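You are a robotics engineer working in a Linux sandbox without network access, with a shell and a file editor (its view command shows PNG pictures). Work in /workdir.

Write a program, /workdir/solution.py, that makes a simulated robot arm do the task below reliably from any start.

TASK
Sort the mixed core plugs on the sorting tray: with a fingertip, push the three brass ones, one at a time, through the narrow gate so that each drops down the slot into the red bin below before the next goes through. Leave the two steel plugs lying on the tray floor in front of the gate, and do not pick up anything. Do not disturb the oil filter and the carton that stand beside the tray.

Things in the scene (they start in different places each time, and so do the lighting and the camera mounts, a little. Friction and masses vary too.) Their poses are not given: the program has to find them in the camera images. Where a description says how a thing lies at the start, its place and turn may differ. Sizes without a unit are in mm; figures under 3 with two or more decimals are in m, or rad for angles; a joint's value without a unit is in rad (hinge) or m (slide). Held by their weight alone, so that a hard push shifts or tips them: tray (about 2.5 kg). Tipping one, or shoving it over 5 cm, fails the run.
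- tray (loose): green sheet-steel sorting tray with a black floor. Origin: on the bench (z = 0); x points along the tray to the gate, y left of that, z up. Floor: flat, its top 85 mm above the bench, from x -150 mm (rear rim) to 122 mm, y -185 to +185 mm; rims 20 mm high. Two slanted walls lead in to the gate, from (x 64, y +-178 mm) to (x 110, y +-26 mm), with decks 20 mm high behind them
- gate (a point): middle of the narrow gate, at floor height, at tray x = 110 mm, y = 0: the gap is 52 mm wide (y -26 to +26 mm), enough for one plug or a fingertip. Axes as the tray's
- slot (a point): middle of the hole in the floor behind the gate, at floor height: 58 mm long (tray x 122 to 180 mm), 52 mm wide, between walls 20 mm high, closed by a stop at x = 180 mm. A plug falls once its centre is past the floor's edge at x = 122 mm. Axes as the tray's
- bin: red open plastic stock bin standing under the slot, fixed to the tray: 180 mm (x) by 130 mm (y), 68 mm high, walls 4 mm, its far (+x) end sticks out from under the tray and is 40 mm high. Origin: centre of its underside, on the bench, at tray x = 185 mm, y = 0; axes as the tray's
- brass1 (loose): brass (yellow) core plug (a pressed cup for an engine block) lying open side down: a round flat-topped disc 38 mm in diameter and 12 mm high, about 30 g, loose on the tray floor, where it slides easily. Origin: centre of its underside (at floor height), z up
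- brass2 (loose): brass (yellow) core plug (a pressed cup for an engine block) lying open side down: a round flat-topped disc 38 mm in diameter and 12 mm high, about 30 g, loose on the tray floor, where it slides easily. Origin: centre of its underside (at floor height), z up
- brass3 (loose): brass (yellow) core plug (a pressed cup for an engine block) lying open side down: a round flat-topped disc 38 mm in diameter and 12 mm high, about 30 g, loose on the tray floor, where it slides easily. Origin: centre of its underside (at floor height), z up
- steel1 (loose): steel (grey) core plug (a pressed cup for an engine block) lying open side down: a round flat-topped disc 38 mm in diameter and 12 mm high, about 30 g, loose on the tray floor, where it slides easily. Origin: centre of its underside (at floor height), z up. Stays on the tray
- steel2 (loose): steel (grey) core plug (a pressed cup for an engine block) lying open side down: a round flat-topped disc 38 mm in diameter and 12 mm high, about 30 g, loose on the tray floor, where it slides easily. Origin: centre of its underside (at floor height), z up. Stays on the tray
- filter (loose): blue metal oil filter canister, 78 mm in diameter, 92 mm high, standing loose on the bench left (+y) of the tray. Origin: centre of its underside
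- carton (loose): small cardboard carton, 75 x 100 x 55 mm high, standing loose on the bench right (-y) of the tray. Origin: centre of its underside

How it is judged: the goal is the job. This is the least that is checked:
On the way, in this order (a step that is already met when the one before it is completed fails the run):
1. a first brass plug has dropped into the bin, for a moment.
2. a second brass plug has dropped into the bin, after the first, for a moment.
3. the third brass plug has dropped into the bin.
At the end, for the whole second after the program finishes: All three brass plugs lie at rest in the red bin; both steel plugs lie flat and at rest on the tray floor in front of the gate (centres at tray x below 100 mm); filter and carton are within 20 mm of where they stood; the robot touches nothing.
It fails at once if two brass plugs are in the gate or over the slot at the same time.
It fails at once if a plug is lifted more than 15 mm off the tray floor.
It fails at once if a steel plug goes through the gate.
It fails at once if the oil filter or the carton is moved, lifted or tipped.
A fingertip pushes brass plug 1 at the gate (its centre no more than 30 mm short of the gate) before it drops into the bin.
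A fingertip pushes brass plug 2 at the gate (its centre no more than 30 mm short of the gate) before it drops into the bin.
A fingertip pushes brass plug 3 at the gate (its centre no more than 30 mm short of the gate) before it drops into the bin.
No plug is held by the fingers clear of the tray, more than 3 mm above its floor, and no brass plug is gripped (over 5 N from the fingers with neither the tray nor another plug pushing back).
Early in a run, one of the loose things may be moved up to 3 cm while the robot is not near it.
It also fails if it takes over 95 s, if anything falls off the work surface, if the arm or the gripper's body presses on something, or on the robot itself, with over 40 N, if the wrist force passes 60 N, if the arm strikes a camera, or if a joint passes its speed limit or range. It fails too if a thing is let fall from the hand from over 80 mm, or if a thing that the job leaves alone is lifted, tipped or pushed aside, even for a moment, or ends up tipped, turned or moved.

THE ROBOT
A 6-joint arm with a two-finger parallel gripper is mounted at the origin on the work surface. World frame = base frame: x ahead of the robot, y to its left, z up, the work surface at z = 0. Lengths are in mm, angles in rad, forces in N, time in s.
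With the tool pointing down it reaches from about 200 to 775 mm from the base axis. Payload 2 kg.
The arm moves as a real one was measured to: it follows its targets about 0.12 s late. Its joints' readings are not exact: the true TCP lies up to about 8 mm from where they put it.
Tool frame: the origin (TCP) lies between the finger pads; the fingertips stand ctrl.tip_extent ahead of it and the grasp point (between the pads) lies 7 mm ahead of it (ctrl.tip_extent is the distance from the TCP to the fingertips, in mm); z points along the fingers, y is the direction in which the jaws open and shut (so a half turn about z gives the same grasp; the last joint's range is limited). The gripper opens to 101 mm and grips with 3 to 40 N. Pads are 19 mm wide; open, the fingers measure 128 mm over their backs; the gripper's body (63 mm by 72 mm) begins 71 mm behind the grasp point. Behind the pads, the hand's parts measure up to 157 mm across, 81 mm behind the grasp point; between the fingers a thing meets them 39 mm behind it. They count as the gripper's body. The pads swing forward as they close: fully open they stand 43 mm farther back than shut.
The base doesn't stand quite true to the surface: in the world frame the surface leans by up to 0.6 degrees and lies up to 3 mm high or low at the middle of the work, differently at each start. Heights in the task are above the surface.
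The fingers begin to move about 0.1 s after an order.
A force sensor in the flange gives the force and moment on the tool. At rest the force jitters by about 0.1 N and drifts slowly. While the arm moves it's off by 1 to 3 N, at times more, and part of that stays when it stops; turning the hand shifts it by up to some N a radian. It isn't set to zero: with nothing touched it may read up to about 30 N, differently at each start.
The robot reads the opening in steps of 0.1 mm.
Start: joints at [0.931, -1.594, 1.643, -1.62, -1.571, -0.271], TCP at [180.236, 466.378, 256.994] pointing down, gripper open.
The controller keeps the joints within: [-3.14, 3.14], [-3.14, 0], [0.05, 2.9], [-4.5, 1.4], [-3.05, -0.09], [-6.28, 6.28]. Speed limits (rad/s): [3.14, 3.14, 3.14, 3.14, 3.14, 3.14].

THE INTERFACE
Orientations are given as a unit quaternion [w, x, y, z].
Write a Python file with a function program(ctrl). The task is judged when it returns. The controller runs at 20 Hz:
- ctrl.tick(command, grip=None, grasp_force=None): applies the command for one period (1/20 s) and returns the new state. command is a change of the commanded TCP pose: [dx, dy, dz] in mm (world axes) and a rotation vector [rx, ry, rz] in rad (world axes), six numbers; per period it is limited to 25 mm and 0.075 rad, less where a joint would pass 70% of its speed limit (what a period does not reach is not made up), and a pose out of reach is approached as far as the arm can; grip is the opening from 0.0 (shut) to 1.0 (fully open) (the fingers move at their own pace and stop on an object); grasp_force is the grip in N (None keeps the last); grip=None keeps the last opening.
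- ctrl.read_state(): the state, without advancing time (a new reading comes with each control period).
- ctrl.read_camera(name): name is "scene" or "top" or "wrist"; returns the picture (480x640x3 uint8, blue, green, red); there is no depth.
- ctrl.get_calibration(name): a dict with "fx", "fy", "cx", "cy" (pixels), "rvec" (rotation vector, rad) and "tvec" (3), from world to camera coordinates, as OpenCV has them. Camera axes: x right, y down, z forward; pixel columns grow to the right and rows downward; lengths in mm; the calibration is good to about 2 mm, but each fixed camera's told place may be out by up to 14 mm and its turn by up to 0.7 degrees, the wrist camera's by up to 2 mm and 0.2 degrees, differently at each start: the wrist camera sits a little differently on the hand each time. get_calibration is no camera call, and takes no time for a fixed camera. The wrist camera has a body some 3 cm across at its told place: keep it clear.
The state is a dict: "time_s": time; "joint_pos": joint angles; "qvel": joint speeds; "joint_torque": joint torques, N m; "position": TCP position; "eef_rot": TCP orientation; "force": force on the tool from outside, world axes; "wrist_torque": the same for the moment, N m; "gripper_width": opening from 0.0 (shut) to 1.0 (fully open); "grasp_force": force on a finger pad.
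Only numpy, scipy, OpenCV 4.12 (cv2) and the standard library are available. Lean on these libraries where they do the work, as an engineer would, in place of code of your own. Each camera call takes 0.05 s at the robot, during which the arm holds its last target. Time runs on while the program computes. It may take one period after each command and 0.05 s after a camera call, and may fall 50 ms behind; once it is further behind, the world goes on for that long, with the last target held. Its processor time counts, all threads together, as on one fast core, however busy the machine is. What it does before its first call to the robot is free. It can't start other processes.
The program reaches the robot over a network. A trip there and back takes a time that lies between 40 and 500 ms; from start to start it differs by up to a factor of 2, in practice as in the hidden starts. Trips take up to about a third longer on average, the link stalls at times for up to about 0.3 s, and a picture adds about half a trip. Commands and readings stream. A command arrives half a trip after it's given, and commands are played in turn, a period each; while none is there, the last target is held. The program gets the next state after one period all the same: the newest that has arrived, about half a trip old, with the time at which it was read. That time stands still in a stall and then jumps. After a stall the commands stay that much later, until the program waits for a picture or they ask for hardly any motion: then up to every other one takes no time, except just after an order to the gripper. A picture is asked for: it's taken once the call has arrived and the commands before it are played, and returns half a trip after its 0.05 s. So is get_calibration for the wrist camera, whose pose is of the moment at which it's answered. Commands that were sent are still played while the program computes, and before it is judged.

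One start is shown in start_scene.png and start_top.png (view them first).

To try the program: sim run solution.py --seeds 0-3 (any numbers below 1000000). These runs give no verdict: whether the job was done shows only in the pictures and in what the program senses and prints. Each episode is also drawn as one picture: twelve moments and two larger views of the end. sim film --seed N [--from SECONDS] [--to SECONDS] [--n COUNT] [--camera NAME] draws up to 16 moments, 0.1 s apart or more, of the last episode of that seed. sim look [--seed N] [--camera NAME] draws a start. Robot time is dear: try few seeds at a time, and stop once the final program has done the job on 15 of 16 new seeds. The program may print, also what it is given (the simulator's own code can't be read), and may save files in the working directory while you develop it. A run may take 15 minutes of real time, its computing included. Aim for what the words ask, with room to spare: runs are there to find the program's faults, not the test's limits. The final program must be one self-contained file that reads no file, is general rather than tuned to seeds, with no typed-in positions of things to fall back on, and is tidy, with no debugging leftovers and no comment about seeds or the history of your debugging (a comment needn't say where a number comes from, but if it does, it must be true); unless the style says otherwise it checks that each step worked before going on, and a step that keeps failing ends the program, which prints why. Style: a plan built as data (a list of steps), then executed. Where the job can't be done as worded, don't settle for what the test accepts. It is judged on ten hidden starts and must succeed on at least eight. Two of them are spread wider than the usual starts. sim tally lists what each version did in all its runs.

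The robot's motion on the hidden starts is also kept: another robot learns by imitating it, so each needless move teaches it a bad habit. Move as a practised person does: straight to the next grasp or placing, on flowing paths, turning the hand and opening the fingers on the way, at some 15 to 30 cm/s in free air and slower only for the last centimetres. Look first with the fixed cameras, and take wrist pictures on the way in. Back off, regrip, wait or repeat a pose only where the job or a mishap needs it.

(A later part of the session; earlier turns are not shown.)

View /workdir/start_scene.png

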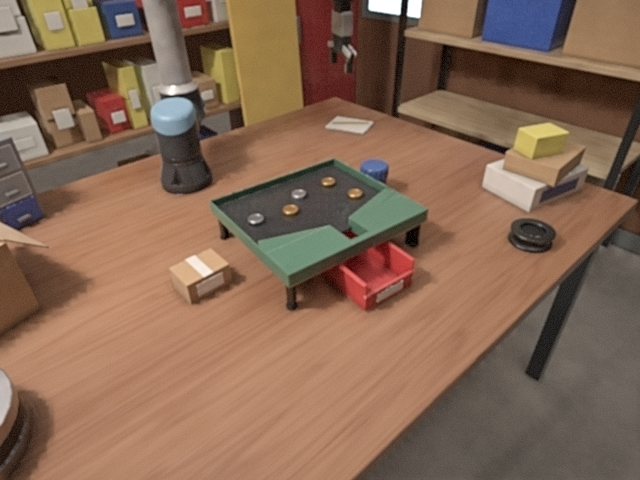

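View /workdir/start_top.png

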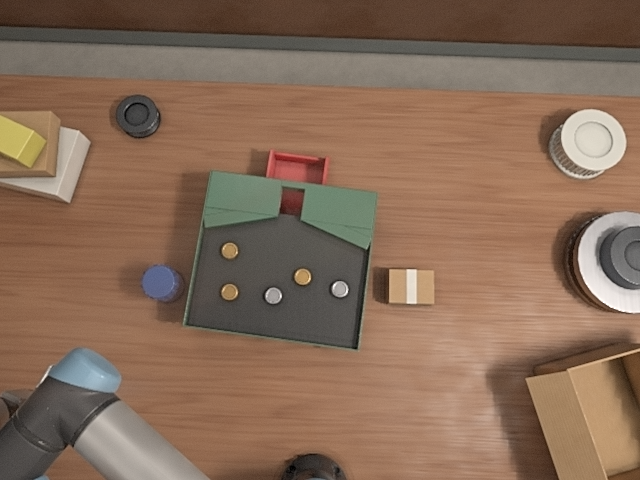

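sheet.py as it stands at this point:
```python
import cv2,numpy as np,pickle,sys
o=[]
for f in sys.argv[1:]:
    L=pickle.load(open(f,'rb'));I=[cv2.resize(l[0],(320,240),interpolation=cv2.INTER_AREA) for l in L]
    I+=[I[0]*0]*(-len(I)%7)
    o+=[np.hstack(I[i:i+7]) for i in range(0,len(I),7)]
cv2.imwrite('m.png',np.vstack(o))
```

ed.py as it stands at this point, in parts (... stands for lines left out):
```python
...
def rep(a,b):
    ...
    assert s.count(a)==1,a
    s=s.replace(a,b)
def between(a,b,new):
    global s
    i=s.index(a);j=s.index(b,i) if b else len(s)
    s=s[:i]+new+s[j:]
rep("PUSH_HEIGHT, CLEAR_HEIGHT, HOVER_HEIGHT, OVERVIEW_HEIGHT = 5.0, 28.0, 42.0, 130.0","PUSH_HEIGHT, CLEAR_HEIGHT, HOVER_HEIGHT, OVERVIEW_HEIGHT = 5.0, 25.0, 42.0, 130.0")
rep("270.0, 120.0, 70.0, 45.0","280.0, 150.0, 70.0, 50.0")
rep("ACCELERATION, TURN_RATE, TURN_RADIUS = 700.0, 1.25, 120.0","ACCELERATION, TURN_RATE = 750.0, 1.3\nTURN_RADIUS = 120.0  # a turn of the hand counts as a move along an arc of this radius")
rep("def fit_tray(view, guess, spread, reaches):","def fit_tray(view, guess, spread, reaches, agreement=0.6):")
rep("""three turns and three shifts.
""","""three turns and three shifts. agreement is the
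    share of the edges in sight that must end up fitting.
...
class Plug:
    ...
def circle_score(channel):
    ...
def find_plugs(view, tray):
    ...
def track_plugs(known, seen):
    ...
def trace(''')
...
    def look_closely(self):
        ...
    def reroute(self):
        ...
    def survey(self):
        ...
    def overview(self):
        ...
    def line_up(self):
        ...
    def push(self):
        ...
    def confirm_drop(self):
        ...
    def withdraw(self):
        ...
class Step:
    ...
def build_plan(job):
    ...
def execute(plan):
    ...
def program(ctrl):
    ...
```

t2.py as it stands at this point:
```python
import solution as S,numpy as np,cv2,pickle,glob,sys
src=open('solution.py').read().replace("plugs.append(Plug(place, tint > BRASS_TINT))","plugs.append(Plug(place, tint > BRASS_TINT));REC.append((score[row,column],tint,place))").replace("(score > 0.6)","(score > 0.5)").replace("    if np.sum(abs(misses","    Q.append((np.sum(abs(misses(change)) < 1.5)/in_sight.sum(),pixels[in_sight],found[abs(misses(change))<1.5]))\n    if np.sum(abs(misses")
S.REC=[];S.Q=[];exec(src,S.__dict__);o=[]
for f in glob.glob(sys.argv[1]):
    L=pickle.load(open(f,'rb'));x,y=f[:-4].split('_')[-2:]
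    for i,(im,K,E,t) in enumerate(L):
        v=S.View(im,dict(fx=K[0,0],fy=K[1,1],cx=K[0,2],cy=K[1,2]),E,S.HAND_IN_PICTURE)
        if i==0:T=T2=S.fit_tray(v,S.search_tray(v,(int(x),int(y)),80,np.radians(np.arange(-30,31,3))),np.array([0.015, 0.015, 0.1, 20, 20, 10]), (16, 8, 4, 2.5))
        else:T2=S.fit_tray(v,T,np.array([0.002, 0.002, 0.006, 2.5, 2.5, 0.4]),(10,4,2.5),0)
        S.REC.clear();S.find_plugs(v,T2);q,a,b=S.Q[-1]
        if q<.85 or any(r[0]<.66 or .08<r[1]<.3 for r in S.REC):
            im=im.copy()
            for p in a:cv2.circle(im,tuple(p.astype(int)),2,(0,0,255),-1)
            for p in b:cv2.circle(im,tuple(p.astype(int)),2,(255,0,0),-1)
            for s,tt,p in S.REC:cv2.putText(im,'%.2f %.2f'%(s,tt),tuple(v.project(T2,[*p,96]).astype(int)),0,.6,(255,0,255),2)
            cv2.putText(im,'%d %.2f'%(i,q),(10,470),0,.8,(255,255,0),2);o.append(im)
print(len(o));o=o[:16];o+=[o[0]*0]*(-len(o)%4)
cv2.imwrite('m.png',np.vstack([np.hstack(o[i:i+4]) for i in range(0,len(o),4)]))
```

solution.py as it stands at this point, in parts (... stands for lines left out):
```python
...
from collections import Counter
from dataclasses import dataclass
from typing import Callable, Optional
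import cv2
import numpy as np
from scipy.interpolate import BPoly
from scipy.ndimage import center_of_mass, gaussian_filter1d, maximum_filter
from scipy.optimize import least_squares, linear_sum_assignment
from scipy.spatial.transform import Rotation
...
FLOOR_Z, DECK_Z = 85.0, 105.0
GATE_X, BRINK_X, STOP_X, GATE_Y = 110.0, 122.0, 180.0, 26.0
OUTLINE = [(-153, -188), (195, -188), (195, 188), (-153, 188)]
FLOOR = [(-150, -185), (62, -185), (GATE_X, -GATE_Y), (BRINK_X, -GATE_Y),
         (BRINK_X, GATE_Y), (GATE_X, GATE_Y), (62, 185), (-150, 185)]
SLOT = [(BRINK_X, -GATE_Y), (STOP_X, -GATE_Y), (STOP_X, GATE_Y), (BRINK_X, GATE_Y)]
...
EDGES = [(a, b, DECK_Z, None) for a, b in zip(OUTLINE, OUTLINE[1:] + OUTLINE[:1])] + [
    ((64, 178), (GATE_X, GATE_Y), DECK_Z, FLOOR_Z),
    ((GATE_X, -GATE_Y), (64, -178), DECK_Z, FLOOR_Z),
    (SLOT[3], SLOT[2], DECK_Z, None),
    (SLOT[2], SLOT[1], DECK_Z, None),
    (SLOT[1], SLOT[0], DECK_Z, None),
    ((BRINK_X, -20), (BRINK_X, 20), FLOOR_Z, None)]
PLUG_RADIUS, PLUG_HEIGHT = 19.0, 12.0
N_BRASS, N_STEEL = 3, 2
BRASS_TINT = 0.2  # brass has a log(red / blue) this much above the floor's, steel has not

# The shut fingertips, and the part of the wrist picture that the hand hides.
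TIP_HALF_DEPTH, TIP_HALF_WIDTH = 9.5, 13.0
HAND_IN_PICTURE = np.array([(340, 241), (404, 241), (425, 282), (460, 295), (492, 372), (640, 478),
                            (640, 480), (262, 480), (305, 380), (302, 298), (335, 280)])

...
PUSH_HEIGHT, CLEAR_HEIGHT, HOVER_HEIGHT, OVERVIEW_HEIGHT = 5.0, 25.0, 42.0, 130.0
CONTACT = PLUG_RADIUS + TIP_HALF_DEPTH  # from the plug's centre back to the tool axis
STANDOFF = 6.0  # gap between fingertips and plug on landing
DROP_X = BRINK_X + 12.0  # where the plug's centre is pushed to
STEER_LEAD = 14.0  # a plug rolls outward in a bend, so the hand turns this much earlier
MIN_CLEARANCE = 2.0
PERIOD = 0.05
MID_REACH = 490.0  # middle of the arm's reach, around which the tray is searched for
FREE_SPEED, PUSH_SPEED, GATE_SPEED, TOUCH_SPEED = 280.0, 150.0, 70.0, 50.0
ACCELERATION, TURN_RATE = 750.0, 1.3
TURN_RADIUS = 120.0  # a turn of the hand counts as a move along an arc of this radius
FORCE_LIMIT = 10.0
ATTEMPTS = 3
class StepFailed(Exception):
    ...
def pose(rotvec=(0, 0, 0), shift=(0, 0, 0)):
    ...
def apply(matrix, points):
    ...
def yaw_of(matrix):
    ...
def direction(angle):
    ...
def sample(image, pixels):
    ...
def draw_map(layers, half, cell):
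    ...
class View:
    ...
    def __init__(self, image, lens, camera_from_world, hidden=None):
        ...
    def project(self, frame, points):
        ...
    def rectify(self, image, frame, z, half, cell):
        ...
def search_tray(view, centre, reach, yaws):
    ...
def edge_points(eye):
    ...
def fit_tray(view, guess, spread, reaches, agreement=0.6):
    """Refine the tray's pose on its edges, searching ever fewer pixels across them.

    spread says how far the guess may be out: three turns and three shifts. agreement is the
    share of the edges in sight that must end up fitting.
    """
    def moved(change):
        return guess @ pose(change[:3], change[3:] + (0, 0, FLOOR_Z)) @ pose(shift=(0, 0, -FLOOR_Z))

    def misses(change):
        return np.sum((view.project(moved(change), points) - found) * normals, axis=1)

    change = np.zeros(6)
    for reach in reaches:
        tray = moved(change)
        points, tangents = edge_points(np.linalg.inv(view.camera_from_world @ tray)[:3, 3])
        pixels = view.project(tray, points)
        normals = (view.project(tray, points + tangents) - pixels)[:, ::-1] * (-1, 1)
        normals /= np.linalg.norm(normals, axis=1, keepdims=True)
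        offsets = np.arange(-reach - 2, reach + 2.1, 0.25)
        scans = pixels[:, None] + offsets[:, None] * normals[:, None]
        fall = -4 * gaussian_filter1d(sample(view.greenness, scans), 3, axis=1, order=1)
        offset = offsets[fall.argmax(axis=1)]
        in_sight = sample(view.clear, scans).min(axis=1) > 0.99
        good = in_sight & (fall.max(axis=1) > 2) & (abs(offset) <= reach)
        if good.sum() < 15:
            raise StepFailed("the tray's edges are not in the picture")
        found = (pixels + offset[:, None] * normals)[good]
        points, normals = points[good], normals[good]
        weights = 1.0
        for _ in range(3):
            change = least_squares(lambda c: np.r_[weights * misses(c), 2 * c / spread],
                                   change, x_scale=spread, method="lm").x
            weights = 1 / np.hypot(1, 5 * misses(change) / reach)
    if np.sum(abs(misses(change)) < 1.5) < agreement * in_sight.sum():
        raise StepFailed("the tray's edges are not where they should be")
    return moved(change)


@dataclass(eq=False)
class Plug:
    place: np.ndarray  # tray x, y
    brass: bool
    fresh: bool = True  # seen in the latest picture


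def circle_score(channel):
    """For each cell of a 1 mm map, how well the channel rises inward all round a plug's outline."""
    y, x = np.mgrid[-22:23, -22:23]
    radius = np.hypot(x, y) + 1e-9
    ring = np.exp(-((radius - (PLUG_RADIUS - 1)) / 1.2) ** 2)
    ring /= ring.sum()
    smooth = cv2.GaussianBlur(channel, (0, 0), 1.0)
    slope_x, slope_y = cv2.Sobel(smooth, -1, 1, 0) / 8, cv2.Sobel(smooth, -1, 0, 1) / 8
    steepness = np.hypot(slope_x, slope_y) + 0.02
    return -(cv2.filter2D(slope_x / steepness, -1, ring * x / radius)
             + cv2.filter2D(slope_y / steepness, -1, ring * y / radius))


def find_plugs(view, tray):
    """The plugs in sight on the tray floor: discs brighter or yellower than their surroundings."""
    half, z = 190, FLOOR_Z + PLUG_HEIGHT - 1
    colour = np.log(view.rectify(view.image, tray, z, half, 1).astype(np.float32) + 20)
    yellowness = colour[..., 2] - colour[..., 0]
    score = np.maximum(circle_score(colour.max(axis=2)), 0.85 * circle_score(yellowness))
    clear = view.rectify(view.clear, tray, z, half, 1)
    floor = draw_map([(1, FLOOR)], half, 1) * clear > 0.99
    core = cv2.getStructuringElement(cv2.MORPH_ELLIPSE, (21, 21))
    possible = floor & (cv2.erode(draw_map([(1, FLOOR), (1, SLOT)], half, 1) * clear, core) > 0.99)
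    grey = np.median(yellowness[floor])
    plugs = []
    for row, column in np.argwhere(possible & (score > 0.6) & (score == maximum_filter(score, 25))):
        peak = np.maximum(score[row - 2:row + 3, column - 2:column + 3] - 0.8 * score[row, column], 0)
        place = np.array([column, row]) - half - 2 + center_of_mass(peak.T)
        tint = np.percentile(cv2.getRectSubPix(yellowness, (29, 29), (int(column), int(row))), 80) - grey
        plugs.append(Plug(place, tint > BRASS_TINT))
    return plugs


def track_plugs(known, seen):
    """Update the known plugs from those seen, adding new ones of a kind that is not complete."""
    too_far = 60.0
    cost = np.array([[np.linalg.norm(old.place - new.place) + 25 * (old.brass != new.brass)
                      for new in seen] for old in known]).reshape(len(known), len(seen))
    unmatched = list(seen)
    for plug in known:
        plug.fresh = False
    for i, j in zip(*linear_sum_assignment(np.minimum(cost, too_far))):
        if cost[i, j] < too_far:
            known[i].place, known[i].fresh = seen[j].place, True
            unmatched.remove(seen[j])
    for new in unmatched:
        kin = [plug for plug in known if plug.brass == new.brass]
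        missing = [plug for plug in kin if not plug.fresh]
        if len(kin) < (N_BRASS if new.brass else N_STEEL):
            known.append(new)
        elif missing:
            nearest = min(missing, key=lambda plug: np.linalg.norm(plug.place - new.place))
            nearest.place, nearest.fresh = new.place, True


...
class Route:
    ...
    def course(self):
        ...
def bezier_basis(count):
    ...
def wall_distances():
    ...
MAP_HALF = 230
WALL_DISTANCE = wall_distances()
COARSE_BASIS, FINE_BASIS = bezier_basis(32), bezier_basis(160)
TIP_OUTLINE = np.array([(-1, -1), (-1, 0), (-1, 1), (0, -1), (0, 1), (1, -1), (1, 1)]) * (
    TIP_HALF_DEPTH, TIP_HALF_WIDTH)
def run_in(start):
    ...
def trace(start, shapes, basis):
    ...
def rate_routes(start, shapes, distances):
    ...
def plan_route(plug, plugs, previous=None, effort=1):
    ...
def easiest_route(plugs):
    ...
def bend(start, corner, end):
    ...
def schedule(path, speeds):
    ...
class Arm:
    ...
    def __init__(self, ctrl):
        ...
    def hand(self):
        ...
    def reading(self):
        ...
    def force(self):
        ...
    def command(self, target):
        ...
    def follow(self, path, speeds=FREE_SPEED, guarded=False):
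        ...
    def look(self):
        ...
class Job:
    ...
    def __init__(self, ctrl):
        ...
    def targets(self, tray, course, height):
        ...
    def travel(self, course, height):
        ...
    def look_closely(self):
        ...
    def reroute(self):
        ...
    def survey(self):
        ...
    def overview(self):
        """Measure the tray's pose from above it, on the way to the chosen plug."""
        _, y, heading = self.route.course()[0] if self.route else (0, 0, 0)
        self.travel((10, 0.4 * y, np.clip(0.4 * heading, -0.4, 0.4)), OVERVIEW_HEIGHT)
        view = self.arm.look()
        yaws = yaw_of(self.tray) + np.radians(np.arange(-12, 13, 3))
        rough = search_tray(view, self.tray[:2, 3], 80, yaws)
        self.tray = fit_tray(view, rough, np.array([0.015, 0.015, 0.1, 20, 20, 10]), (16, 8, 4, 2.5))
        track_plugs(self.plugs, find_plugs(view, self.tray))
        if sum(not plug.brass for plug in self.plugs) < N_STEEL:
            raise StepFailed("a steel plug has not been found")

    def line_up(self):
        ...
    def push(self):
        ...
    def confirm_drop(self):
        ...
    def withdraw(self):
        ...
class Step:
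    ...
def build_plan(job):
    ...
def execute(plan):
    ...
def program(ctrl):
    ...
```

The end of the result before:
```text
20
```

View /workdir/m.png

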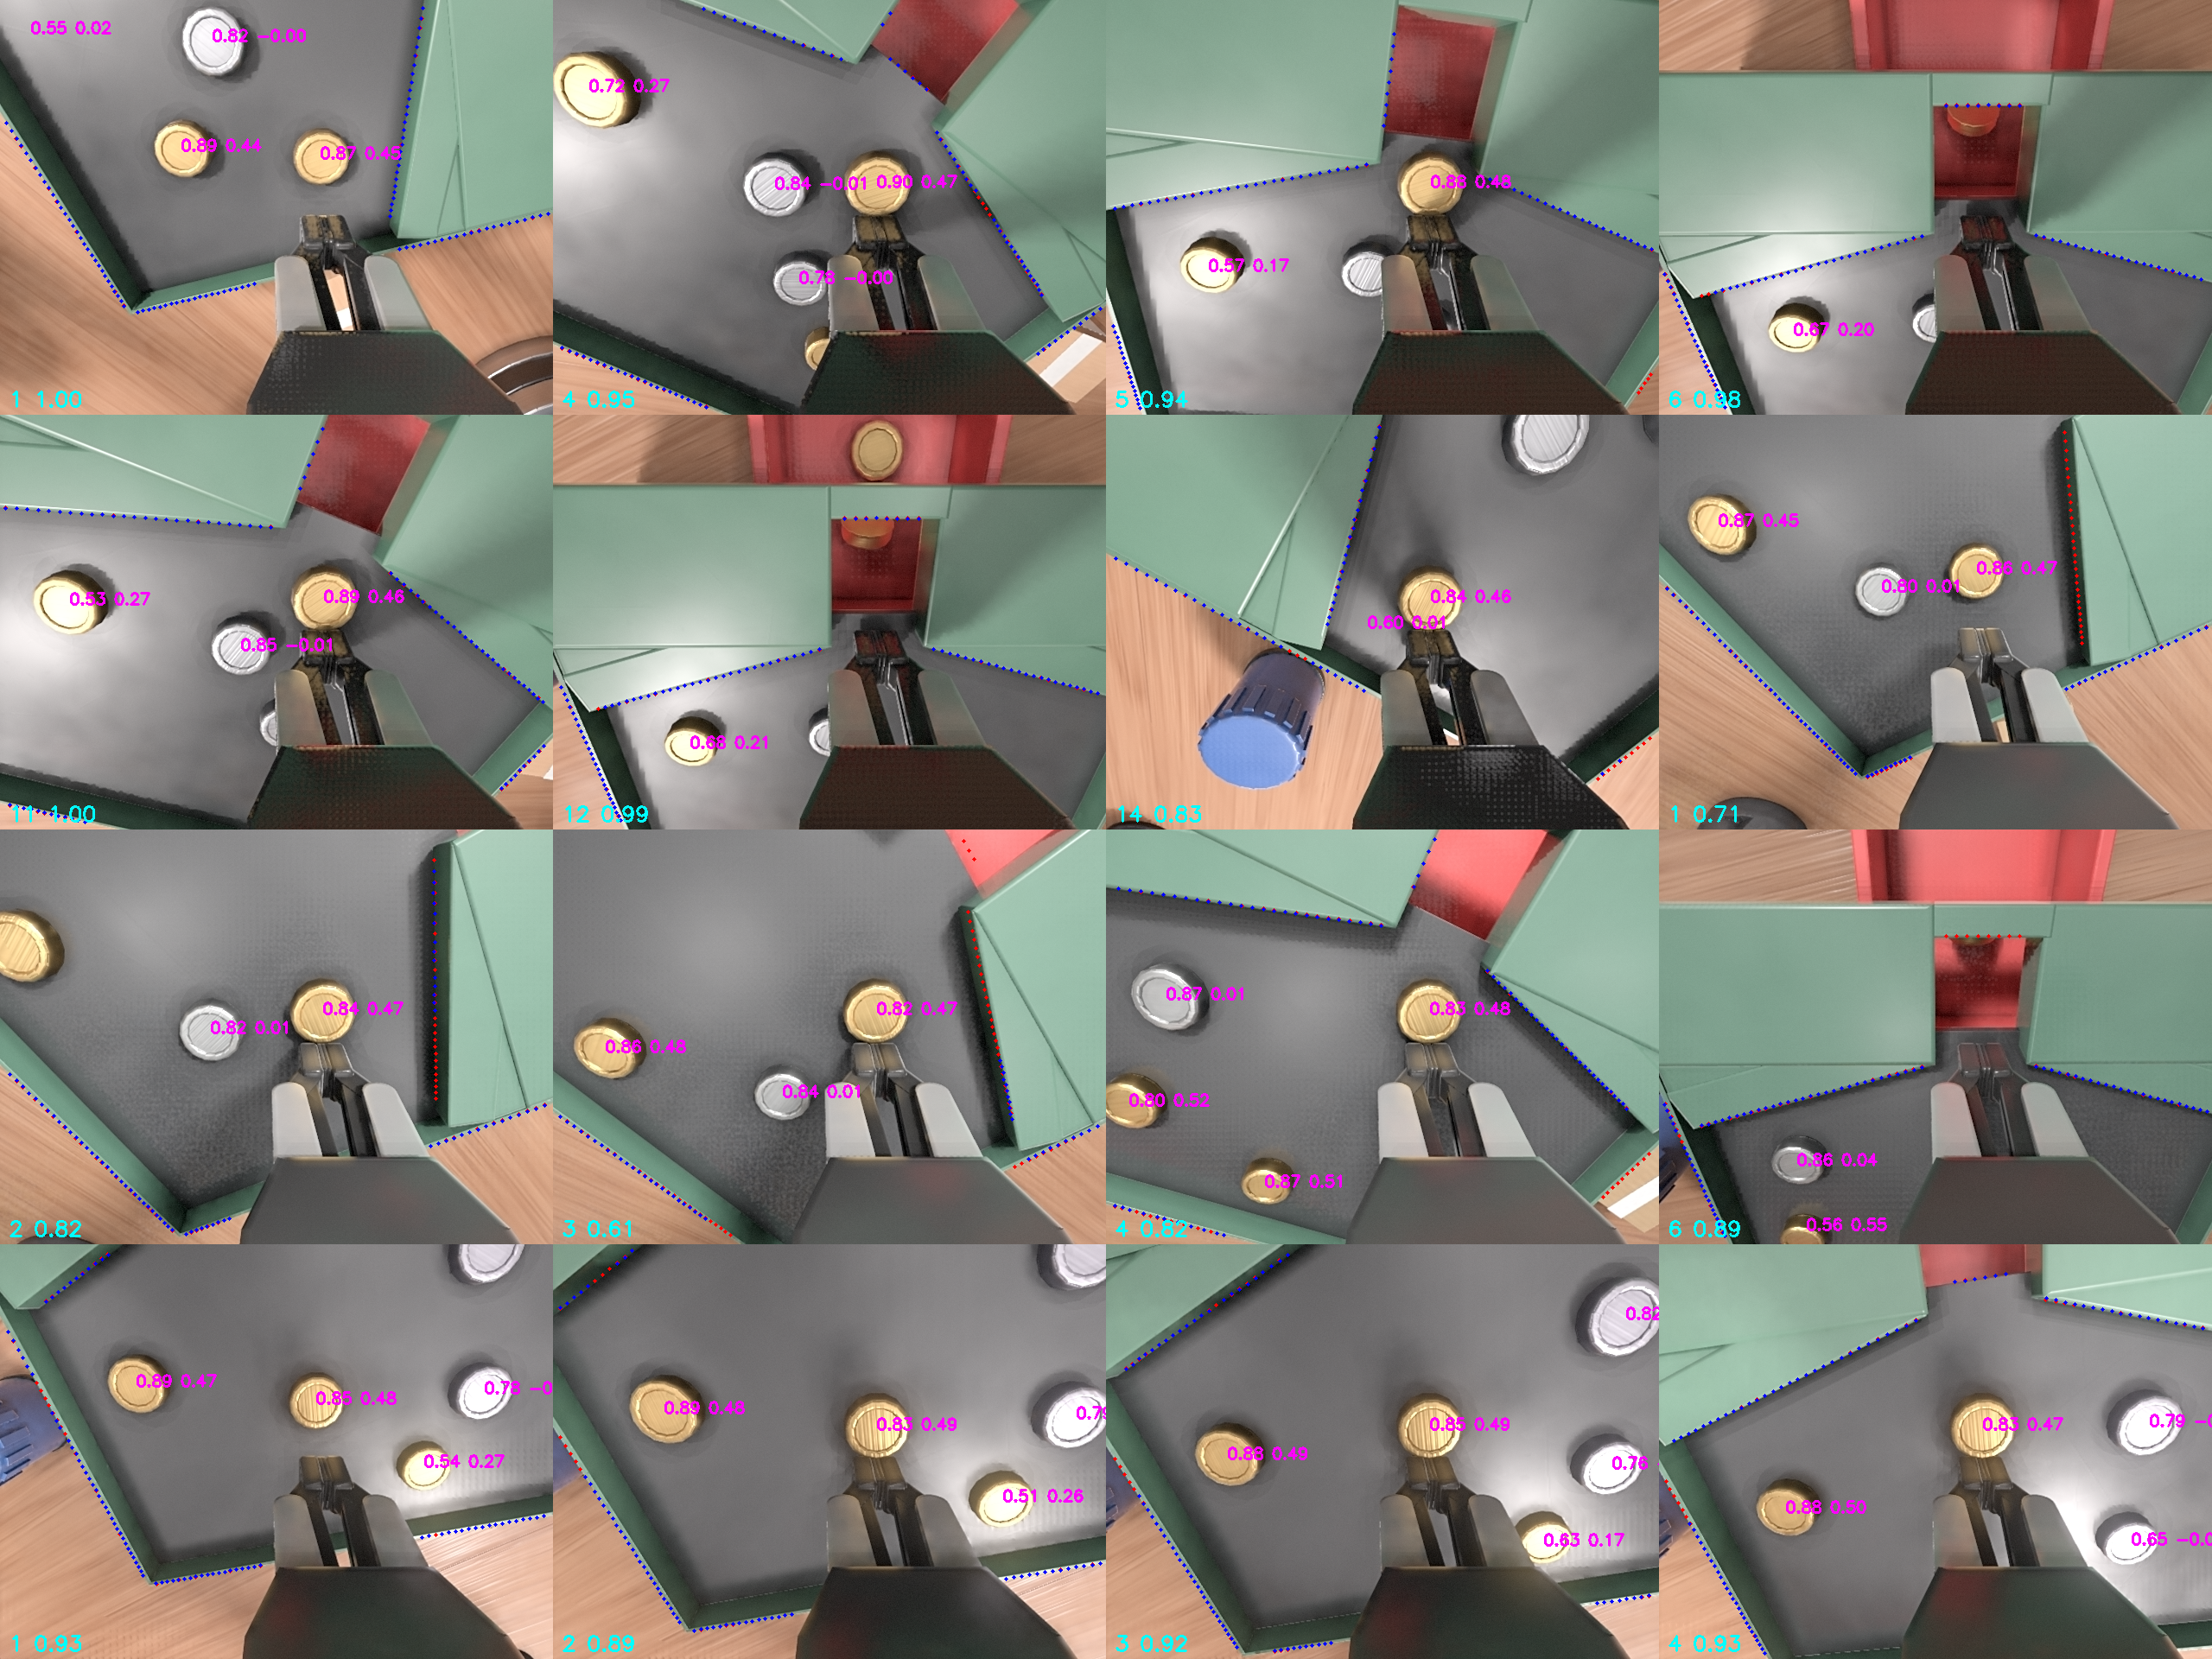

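```bash
cd /workdir; cat > t3.py <<'E'
import solution as S,numpy as np,cv2,pickle,glob,sys
from scipy.ndimage import maximum_filter
np.set_printoptions(precision=2,suppress=True,linewidth=200)
items=[]
def add(views):
    for i,v in enumerate(views):
        if i==0:T=T2=S.fit_tray(v,S.search_tray(v,(500,0),240,np.radians(np.arange(-30,31,3))),np.array([0.015, 0.015, 0.1, 20, 20, 10]), (16, 8, 4, 2.5))
        else:T2=S.fit_tray(v,T,np.array([0.002, 0.002, 0.006, 2.5, 2.5, 0.4]),(10,4,2.5),0)
        items.append((v,T2))
for f in glob.glob('data/r_*'): add([S.View(im,dict(fx=K[0,0],fy=K[1,1],cx=K[0,2],cy=K[1,2]),E,S.HAND_IN_PICTURE) for im,K,E,t in pickle.load(open(f,'rb'))])
for f in glob.glob('data/[pq]_*'): add([S.View(w['img'],w['c'],S.pose(w['c']['rvec'],w['c']['tvec']),S.HAND_IN_PICTURE) for w in pickle.load(open(f,'rb'))['views']])
c=pickle.load(open(glob.glob('data/p_*')[0],'rb'))['ctop'];nw=len(items)
for f in sorted(glob.glob('tops/*')):
    v=S.View(cv2.imread(f),c,S.pose(c['rvec'],c['tvec']))
    items.append((v,S.fit_tray(v,S.search_tray(v,(490,0),340,np.radians(np.arange(-70,71,5))),np.array([.02,.02,.1,20,20,40]),(8,4,2),0)))
y,x=np.mgrid[-22:23,-22:23];r=np.hypot(x,y)+1e-9
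def ring(a,w):k=np.exp(-((r-a)/w)**2);return k/k.sum()
def sc(ch,k,eps,b=1.):
    g=cv2.GaussianBlur(ch,(0,0),b);gx,gy=cv2.Sobel(g,-1,1,0)/8,cv2.Sobel(g,-1,0,1)/8;m=np.hypot(gx,gy)+eps
    return -(cv2.filter2D(gx/m,-1,k*x/r)+cv2.filter2D(gy/m,-1,k*y/r))
maps=[];prof=[]
for v,T in items:
    col=np.log(v.rectify(v.image,T,96,190,1).astype(np.float32)+20);clear=v.rectify(v.clear,T,96,190,1)
    pos=(S.draw_map([(1,S.FLOOR)],190,1)>0)&(cv2.erode(S.draw_map([(1,S.FLOOR),(1,S.SLOT)],190,1)*clear,cv2.getStructuringElement(2,(21,21)))>.99)
    maps.append((col,pos))
for name,fn in {'g18':lambda c:sc(c[...,1],ring(18,1.2),.04),'max18':lambda c:sc(c.max(2),ring(18,1.2),.04),
 'in13':lambda c:sc(c[...,1],(ring(11.7,.8)-ring(14,.8))/2,.02,.7),
 'both':lambda c:sc(c[...,1],.5*ring(18,1.2)+.25*(ring(11.7,.8)-ring(14,.8)),.03,.7),
 'both2':lambda c:sc(c[...,1],.6*ring(18,1.2)+.2*(ring(11.5,.8)-ring(13.7,.8)),.02,.7),
 'both3':lambda c:sc(c[...,1],.6*ring(18.3,1.2)+.2*(ring(12,.8)-ring(14.2,.8)),.02,.7)}.items():
  for part in (maps[:nw],maps[nw:]):
    A=[]
    for col,pos in part:
        s=fn(col);A+=list(s[pos&(s==maximum_filter(s,25))&(s>.15)])
    print(name,np.histogram(A,np.arange(.2,.96,.05))[0])
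E
python3 t3.py
```

```text
g18 [475 254 189  59  19   9   1   4  11  29  80 129  13   0   0]
g18 [242  66  15   5   0   0   0   0   0   0   0  25 175   0   0]
max18 [467 241 170  63  18   9   1   4  10   9  58 132  53   0   0]
max18 [232  49  13   5   0   0   0   0   0   0   0  19 181   0   0]
in13 [60 24 28 43 63 46 32 10  3  0  0  0  0  0  0]
in13 [149   0   0   0   0   0   0   0   0   0   0   0   0   0   0]
both [ 26   0   2   3  10  32  67 114  42   1   0   0   0   0   0]
both [  1   0   0  17 131  51   1   0   0   0   0   0   0   0   0]
both2 [269  58   5   2   3   1  14  14  68 120  49   0   0   0   0]
both2 [ 78   6   0   0   0   0  20 150  30   0   0   0   0   0   0]
both3 [273  51   6   3   8  23  72 106  54   2   0   0   0   0   0]
both3 [ 75   6   0   0   4 103  90   3   0   0   0   0   0   0   0]
```

```bash
cd /workdir; cat > ed2.py <<'E'
exec(open('ed.py').read().split('rep("PUSH_HEIGHT')[0])
between("def circle_score","def find_plugs",'''def plug_score(light):
    """For each cell of a 1 mm map, how well a plug fits there: a bright disc with a dark groove."""
    y, x = np.mgrid[-22:23, -22:23]
    radius = np.hypot(x, y) + 1e-9

    def circle(size, width):
        band = np.exp(-((radius - size) / width) ** 2)
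        return band / band.sum()

    inward_rise = (0.6 * circle(PLUG_RADIUS - 1, 1.2)
                   + 0.2 * (circle(GROOVE_RADIUS - 1.1, 0.8) - circle(GROOVE_RADIUS + 1.1, 0.8)))
    smooth = cv2.GaussianBlur(light, (0, 0), 0.7)
    slope_x, slope_y = cv2.Sobel(smooth, -1, 1, 0) / 8, cv2.Sobel(smooth, -1, 0, 1) / 8
    steepness = np.hypot(slope_x, slope_y) + 0.02
    return -(cv2.filter2D(slope_x / steepness, -1, inward_rise * x / radius)
             + cv2.filter2D(slope_y / steepness, -1, inward_rise * y / radius))


''')
rep("floor: discs brighter or yellower than their surroundings.","floor.")
rep("np.maximum(circle_score(colour.max(axis=2)), 0.85 * circle_score(yellowness))","plug_score(colour[..., 1])")
rep("(score > 0.6)","(score > 0.44)")
rep("PLUG_RADIUS, PLUG_HEIGHT = 19.0, 12.0","PLUG_RADIUS, GROOVE_RADIUS, PLUG_HEIGHT = 19.0, 12.4, 12.0")
rep("BRASS_TINT = 0.2 ","BRASS_TINT = 0.1 ")
rep("""    if np.sum(abs(misses(change)) < 1.5) < agreement * in_sight.sum():""","""    # The foot of a wall may be lost in shadow, so only the top edges have to agree.
    fitting = np.sum((abs(misses(change)) < 1.5) & on_top[good])
    if fitting < agreement * np.sum(in_sight & on_top):""")
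rep("        pixels = view.project(tray, points)\n","        on_top = points[:, 2] == DECK_Z\n        pixels = view.project(tray, points)\n")
rep("self.travel((10, 0.4","self.travel((30, 0.4")
open('solution.py','w').write(s)
E
python3 ed2.py
cat > t4.py <<'E'
exec(open('t3.py').read().split('y,x=np.mgrid')[0])
src=open('solution.py').read().replace("plugs.append(Plug(place, tint > BRASS_TINT))","plugs.append(Plug(place, tint > BRASS_TINT));REC.append((score[row,column],tint,place))").replace("(score > 0.44)","(score > 0.33)")
S.REC=[];exec(src,S.__dict__);o=[];A=[]
for v,T in items:
    S.REC.clear();S.find_plugs(v,T)
    for s,t,p in S.REC:
        A.append((s,t))
        if s<.55:
            im=cv2.getRectSubPix(v.image,(120,120),tuple(map(float,v.project(T,[*p,96]))));im=cv2.resize(im,None,fx=1.5,fy=1.5);cv2.putText(im,'%.2f %.2f'%(s,t),(2,16),0,.6,(255,0,255),2);o.append((s,im))
o=[i for s,i in sorted(o,key=lambda a:a[0])];o+=[o[0]*0]*(-len(o)%8)
cv2.imwrite('m.png',np.vstack([np.hstack(o[i:i+8]) for i in range(0,len(o),8)]))
A=np.array(A);t=np.sort(A[A[:,0]>.44,1]);print(t[t<.1][-4:],t[t>.1][:4])
E
python3 t4.py
```

View /workdir/m.png

```text
[0.04 0.04 0.06 0.07] [0.17 0.17 0.2  0.2 ]
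```

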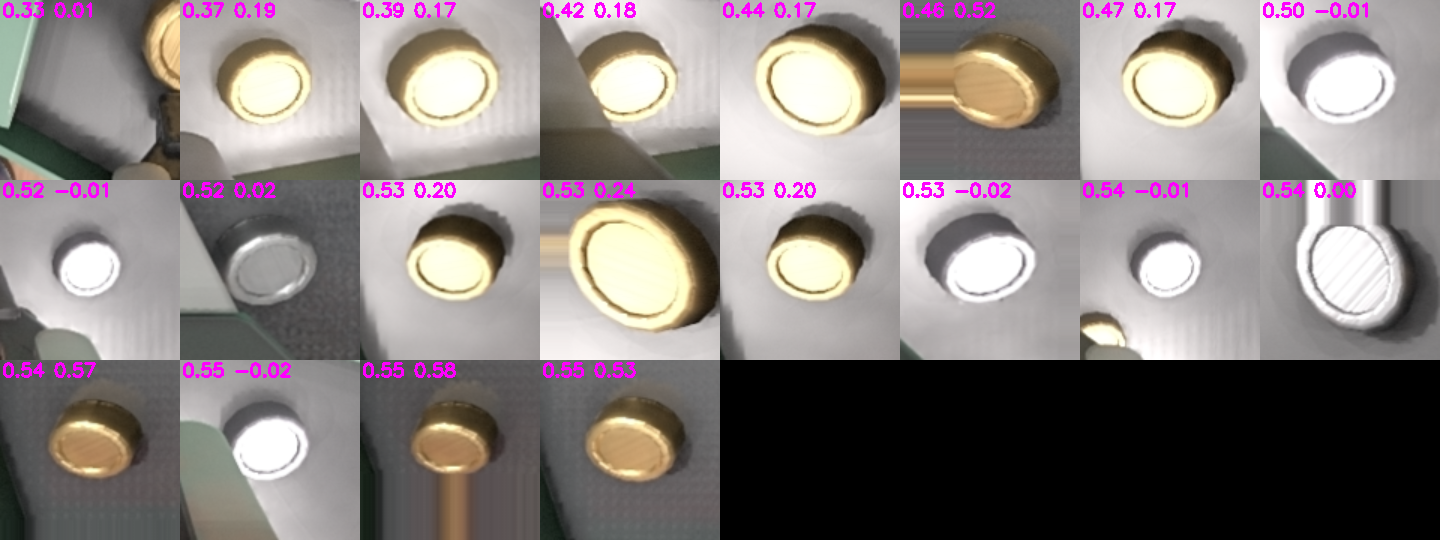

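```bash
cd /workdir; cat > ed3.py <<'E'
exec(open('ed.py').read().split('rep("PUSH_HEIGHT')[0])
between("    for row, column in np.argwhere(possible","def track_plugs",'''    candidates = np.argwhere(possible & (score > 0.3) & (score == maximum_filter(score, 25)))
    for row, column in sorted(candidates.tolist(), key=lambda cell: -score[tuple(cell)]):
        peak = np.maximum(score[row - 2:row + 3, column - 2:column + 3] - 0.8 * score[row, column], 0)
        place = np.array([column, row]) - half - 2 + center_of_mass(peak.T)
        tint = np.percentile(cv2.getRectSubPix(yellowness, (29, 29), (column, row)), 80) - grey
        overlaps = any(np.linalg.norm(place - plug.place) < 1.85 * PLUG_RADIUS for plug in plugs)
        # Glare weakens a plug's outline, but nothing else on the floor is yellow.
        if not overlaps and (tint > BRASS_TINT or score[row, column] > 0.44):
            plugs.append(Plug(place, tint > BRASS_TINT))
    return plugs


''')
open('solution.py','w').write(s)
E
python3 ed3.py
cat > tail2.py <<'E'

import pickle
np.set_printoptions(precision=1,suppress=True,linewidth=200)
LOG=[];LOADS=[]
_look=Arm.look
def look(self):
    v=_look(self);LOG.append((v.image,v.lens,v.camera_from_world,self.target));return v
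Arm.look=look
_force=Arm.force
def force(self):
    f=_force(self);LOADS.append(f);return f
Arm.force=force
def program(ctrl):
    job=Job(ctrl);plan=build_plan(job);first={}
    def wrap(st,a):
        def f():
            LOADS.clear();a();t='%5.2f %s'%(ctrl.read_state()['time_s'],st.name)
            if st.name in('survey','overview'):print(t,job.tray[:3,3],round(np.degrees(yaw_of(job.tray)),1),[(*p.place.round().astype(int).tolist(),'B' if p.brass else 's') for p in job.plugs])
            if st.name=='survey':first.update({p:p.place for p in job.plugs})
            if st.name.startswith('line'):print(t,job.route.plug.place,'clr %.1f head %.0f'%(job.route.clearance,np.degrees(job.route.course()[0,2])),(job.tray_at_plug-job.tray)[:3,3],end=' | ')
            if st.name.startswith('push'):print('load %.1f'%np.linalg.norm(np.array(LOADS)-LOADS[0],axis=1).max())
        return f
    for st in plan: st.action=wrap(st,st.action)
    print(execute(plan),'moved',[(round(float(np.linalg.norm(p.place-q)),1),'B' if p.brass else 's',p.fresh) for p,q in first.items()])
    for i in range(10):job.arm.command(job.arm.target)
    LOG.append((ctrl.read_camera('scene'),));LOG.append((ctrl.read_camera('top'),))
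    pickle.dump(LOG,open('data/s_%d_%d.pkl'%(job.tray[0,3],job.tray[1,3]),'wb'))
E
cat solution.py tail2.py > dev.py; sim run dev.py --seeds 8-13 | grep -v drawn; sed -i 's/%7/%10/;s/i+7/i+10/;s/len(I),7/len(I),10/' sheet.py; python3 sheet.py data/s_*
```

View /workdir/m.png

```text
seed 8: ran (19.35 s, 0.62 s of it while the program computed)
  peaks (forces smoothed over 0.04 s; joint_speed as a share of its limit): {'wrist_N': 2.12, 'joint_speed': 0.28}
  printed:
     0.42 survey [511.4  99.6   7.2] 12.9 [(11, 90, 's'), (-56, 72, 'B'), (-56, -70, 's'), (25, -31, 'B'), (-99, -4, 'B')]
     3.21 overview [514.9 103.5   2.4] 12.3 [(12, 90, 's'), (-56, 72, 'B'), (-56, -70, 's'), (26, -31, 'B'), (-99, -4, 'B')]
     4.34 line up on brass plug 1 [ 25.4 -31.4] clr 7.0 head 30 [ 0.3  0.3 -0.2] | load 5.2
     8.32 line up on brass plug 2 [-56.3  71.8] clr 6.8 head -35 [-1.2 -1.1  0.2] | load 4.9
    12.98 line up on brass plug 3 [-98.2  -4.2] clr 7.0 head 4 [-0.6 -3.  -0.1] | load 2.4
    True moved [(0.9, 's', True), (0.2, 'B', True), (0.9, 's', False), (0.3, 'B', True), (0.4, 'B', True)]
seed 9: ran (26.12 s, 0.9 s of it while the program computed)
  peaks (forces smoothed over 0.04 s; joint_speed as a share of its limit): {'wrist_N': 1.16, 'joint_speed': 0.5}
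  printed:
     0.37 survey [551.1 -11.9   2.8] 12.3 [(-72, 72, 'B'), (-39, 8, 's'), (19, -112, 'B'), (21, 136, 'B'), (-90, -48, 's')]
     3.33 overview [541.7 -22.1   2.2] 11.9 [(-72, 72, 'B'), (-39, 8, 's'), (20, -112, 'B'), (23, 136, 'B'), (-90, -48, 's')]
     4.75 line up on brass plug 1 [-71.2  72.7] clr 6.8 head -14 [-0.9 -1.1 -0. ] | load 3.8
     9.61 line up on brass plug 2 [  18.8 -112.2] clr 6.9 head 75 [ 1.2 -0.1  0. ] | push brass plug 2 failed: the fingertips met 10 N of resistance
    14.49 line up on brass plug 2 [77.6 -9.8] clr 7.0 head 21 [-0.3  0.3 -0.8] | load 4.2
    line up on brass plug 3 failed: the brass plug is not in front of the fingertips
    line up on brass plug 3 failed: the brass plug is not in front of the fingertips
    line up on brass plug 3 failed: the brass plug is not in front of the fingertips
    giving up: line up on brass plug 3 failed 3 times
    False moved [(0.9, 'B', True), (1.1, 's', False), (0.5, 'B', False), (0.8, 'B', False), (0.9, 's', True)]
seed 10: ran (29.34 s, 0.86 s of it while the program computed)
  peaks (forces smoothed over 0.04 s; joint_speed as a share of its limit): {'wrist_N': 2.08, 'joint_speed': 0.44}
  printed:
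     0.30 survey [485.7 -72.5  -0.6] -16.6 [(-17, 132, 'B'), (-21, -136, 'B'), (-42, 79, 's'), (-76, 20, 's'), (-51, -74, 'B')]
     3.61 overview [489.9 -78.1   2.7] -16.9 [(-17, 133, 'B'), (-21, -136, 'B'), (-42, 79, 's'), (-76, 21, 's'), (-51, -74, 'B')]
     5.13 line up on brass plug 1 [-51.4 -74. ] clr 6.9 head 36 [-0.9 -1.2  0.1] | push brass plug 1 failed: the fingertips met 12 N of resistance
    10.12 line up on brass plug 1 [92.2 -0.8] clr 6.9 head 2 [ 0.9  0.6 -0.8] | load 2.5
    13.42 line up on brass plug 2 [-17.1 132.7] clr 6.8 head -52 [ 0.   1.5 -0.2] | push brass plug 2 failed: the fingertips met 10 N of resistance
    18.37 line up on brass plug 2 [75.3 11. ] clr 6.8 head -22 [ 0.1 -1.  -0.3] | load 8.6
    line up on brass plug 3 failed: the brass plug is not in front of the fingertips
    line up on brass plug 3 failed: the brass plug is not in front of the fingertips
    line up on brass plug 3 failed: the brass plug is not in front of the fingertips
    giving up: line up on brass plug 3 failed 3 times
    False moved [(0.5, 'B', False), (0.6, 'B', False), (1.4, 's', True), (2.0, 's', True), (160.6, 'B', True)]
seed 11: ran (23.72 s, 0.88 s of it while the program computed)
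  peaks (forces smoothed over 0.04 s; joint_speed as a share of its limit): {'wrist_N': 1.44, 'joint_speed': 0.46}
  printed:
     0.37 survey [507.   97.8  -2.5] -21.2 [(39, -68, 'B'), (-40, -76, 'B'), (11, 35, 'B'), (-55, 40, 's'), (23, 119, 's')]
     3.12 overview [525.2  94.3  -1.1] -22.5 [(40, -68, 'B'), (-39, -76, 'B'), (12, 35, 'B'), (-55, 40, 's'), (24, 119, 's')]
     4.40 line up on brass plug 1 [12.1 35.6] clr 7.0 head -37 [ 0.   1.3 -0.2] | load 8.8
     8.49 line up on brass plug 2 [ 39.4 -67.7] clr 6.8 head 65 [ 1.7 -3.3 -0.1] | push brass plug 2 failed: the fingertips met 11 N of resistance
    13.10 line up on brass plug 2 [88.3 -6.1] clr 6.8 head 15 [ 0.5  1.  -0.6] | load 4.9
    line up on brass plug 3 failed: the brass plug is not in front of the fingertips
    line up on brass plug 3 failed: the brass plug is not in front of the fingertips
    line up on brass plug 3 failed: the brass plug is not in front of the fingertips
    giving up: line up on brass plug 3 failed 3 times
    False moved [(0.3, 'B', False), (0.9, 'B', True), (1.1, 'B', True), (0.9, 's', True), (0.8, 's', False)]
seed 12: ran (28.87 s, 0.82 s of it while the program computed)
  peaks (forces smoothed over 0.04 s; joint_speed as a share of its limit): {'wrist_N': 1.27, 'joint_speed': 0.51}
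  printed:
     0.23 survey [494.4  28.2  -0. ] -15.1 [(-58, 132, 's'), (-53, -133, 'B'), (31, 95, 's'), (-88, 34, 'B'), (26, -106, 'B')]
     3.21 overview [498.8  16.    4.3] -15.6 [(-56, 133, 's'), (-50, -134, 'B'), (33, 95, 's'), (-88, 34, 'B'), (29, -106, 'B')]
     4.54 line up on brass plug 1 [-86.5  34.5] clr 6.9 head -14 [-0.8 -0.8 -0. ] | load 6.0
     9.06 line up on brass plug 2 [  27.8 -106.6] clr 6.9 head 76 [-0.9 -1.   0.1] | push brass plug 2 failed: the fingertips met 11 N of resistance
    13.72 line up on brass plug 2 [ 66.  -20.4] clr 6.8 head 34 [ 0.7 -0.5 -0.5] | push brass plug 2 failed: the fingertips met 10 N of resistance
    18.02 line up on brass plug 2 [103.7  -1.6] clr 6.2 head 4 [ 0.9  0.2 -0.6] | load 2.0
    line up on brass plug 3 failed: the brass plug is not in front of the fingertips
    line up on brass plug 3 failed: the brass plug is not in front of the fingertips
    line up on brass plug 3 failed: the brass plug is not in front of the fingertips
    giving up: line up on brass plug 3 failed 3 times
    False moved [(1.8, 's', False), (1.8, 'B', True), (1.4, 's', False), (1.8, 'B', True), (1.4, 'B', False)]
seed 13: ran (28.19 s, 0.96 s of it while the program computed)
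  peaks (forces smoothed over 0.04 s; joint_speed as a share of its limit): {'wrist_N': 1.34, 'joint_speed': 0.48}
  printed:
     0.33 survey [568.  142.2  12.9] -10.9 [(18, -89, 's'), (29, 79, 'B'), (-61, 2, 'B'), (-96, -79, 's'), (-44, 119, 'B')]
     3.08 overview [561.2 129.6   3.6] -11.8 [(20, -89, 's'), (30, 80, 'B'), (-61, 2, 'B'), (-96, -79, 's'), (-43, 119, 'B')]
     4.42 line up on brass plug 1 [-60.3   2.5] clr 7.0 head -1 [-0.5 -0.5 -0. ] | load 2.7
     8.80 line up on brass plug 2 [29.2 79.2] clr 7.0 head -65 [-2.3  2.2 -0.1] | push brass plug 2 failed: the fingertips met 10 N of resistance
    13.14 line up on brass plug 2 [64.6 19.5] clr 6.8 head -31 [ 0.2 -0.  -0.3] | push brass plug 2 failed: the fingertips met 11 N of resistance
    17.65 line up on brass plug 2 [102.    0.2] clr 6.9 head -1 [ 1.5 -0.2 -0.7] | load 2.3
    line up on brass plug 3 failed: the brass plug is not in front of the fingertips
    line up on brass plug 3 failed: the brass plug is not in front of the fingertips
    line up on brass plug 3 failed: the tray's edges are not where they should be
    giving up: line up on brass plug 3 failed 3 times
    False moved [(1.6, 's', True), (0.4, 'B', False), (0.8, 'B', True), (1.5, 's', True), (1.5, 'B', False)]
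6 run
```

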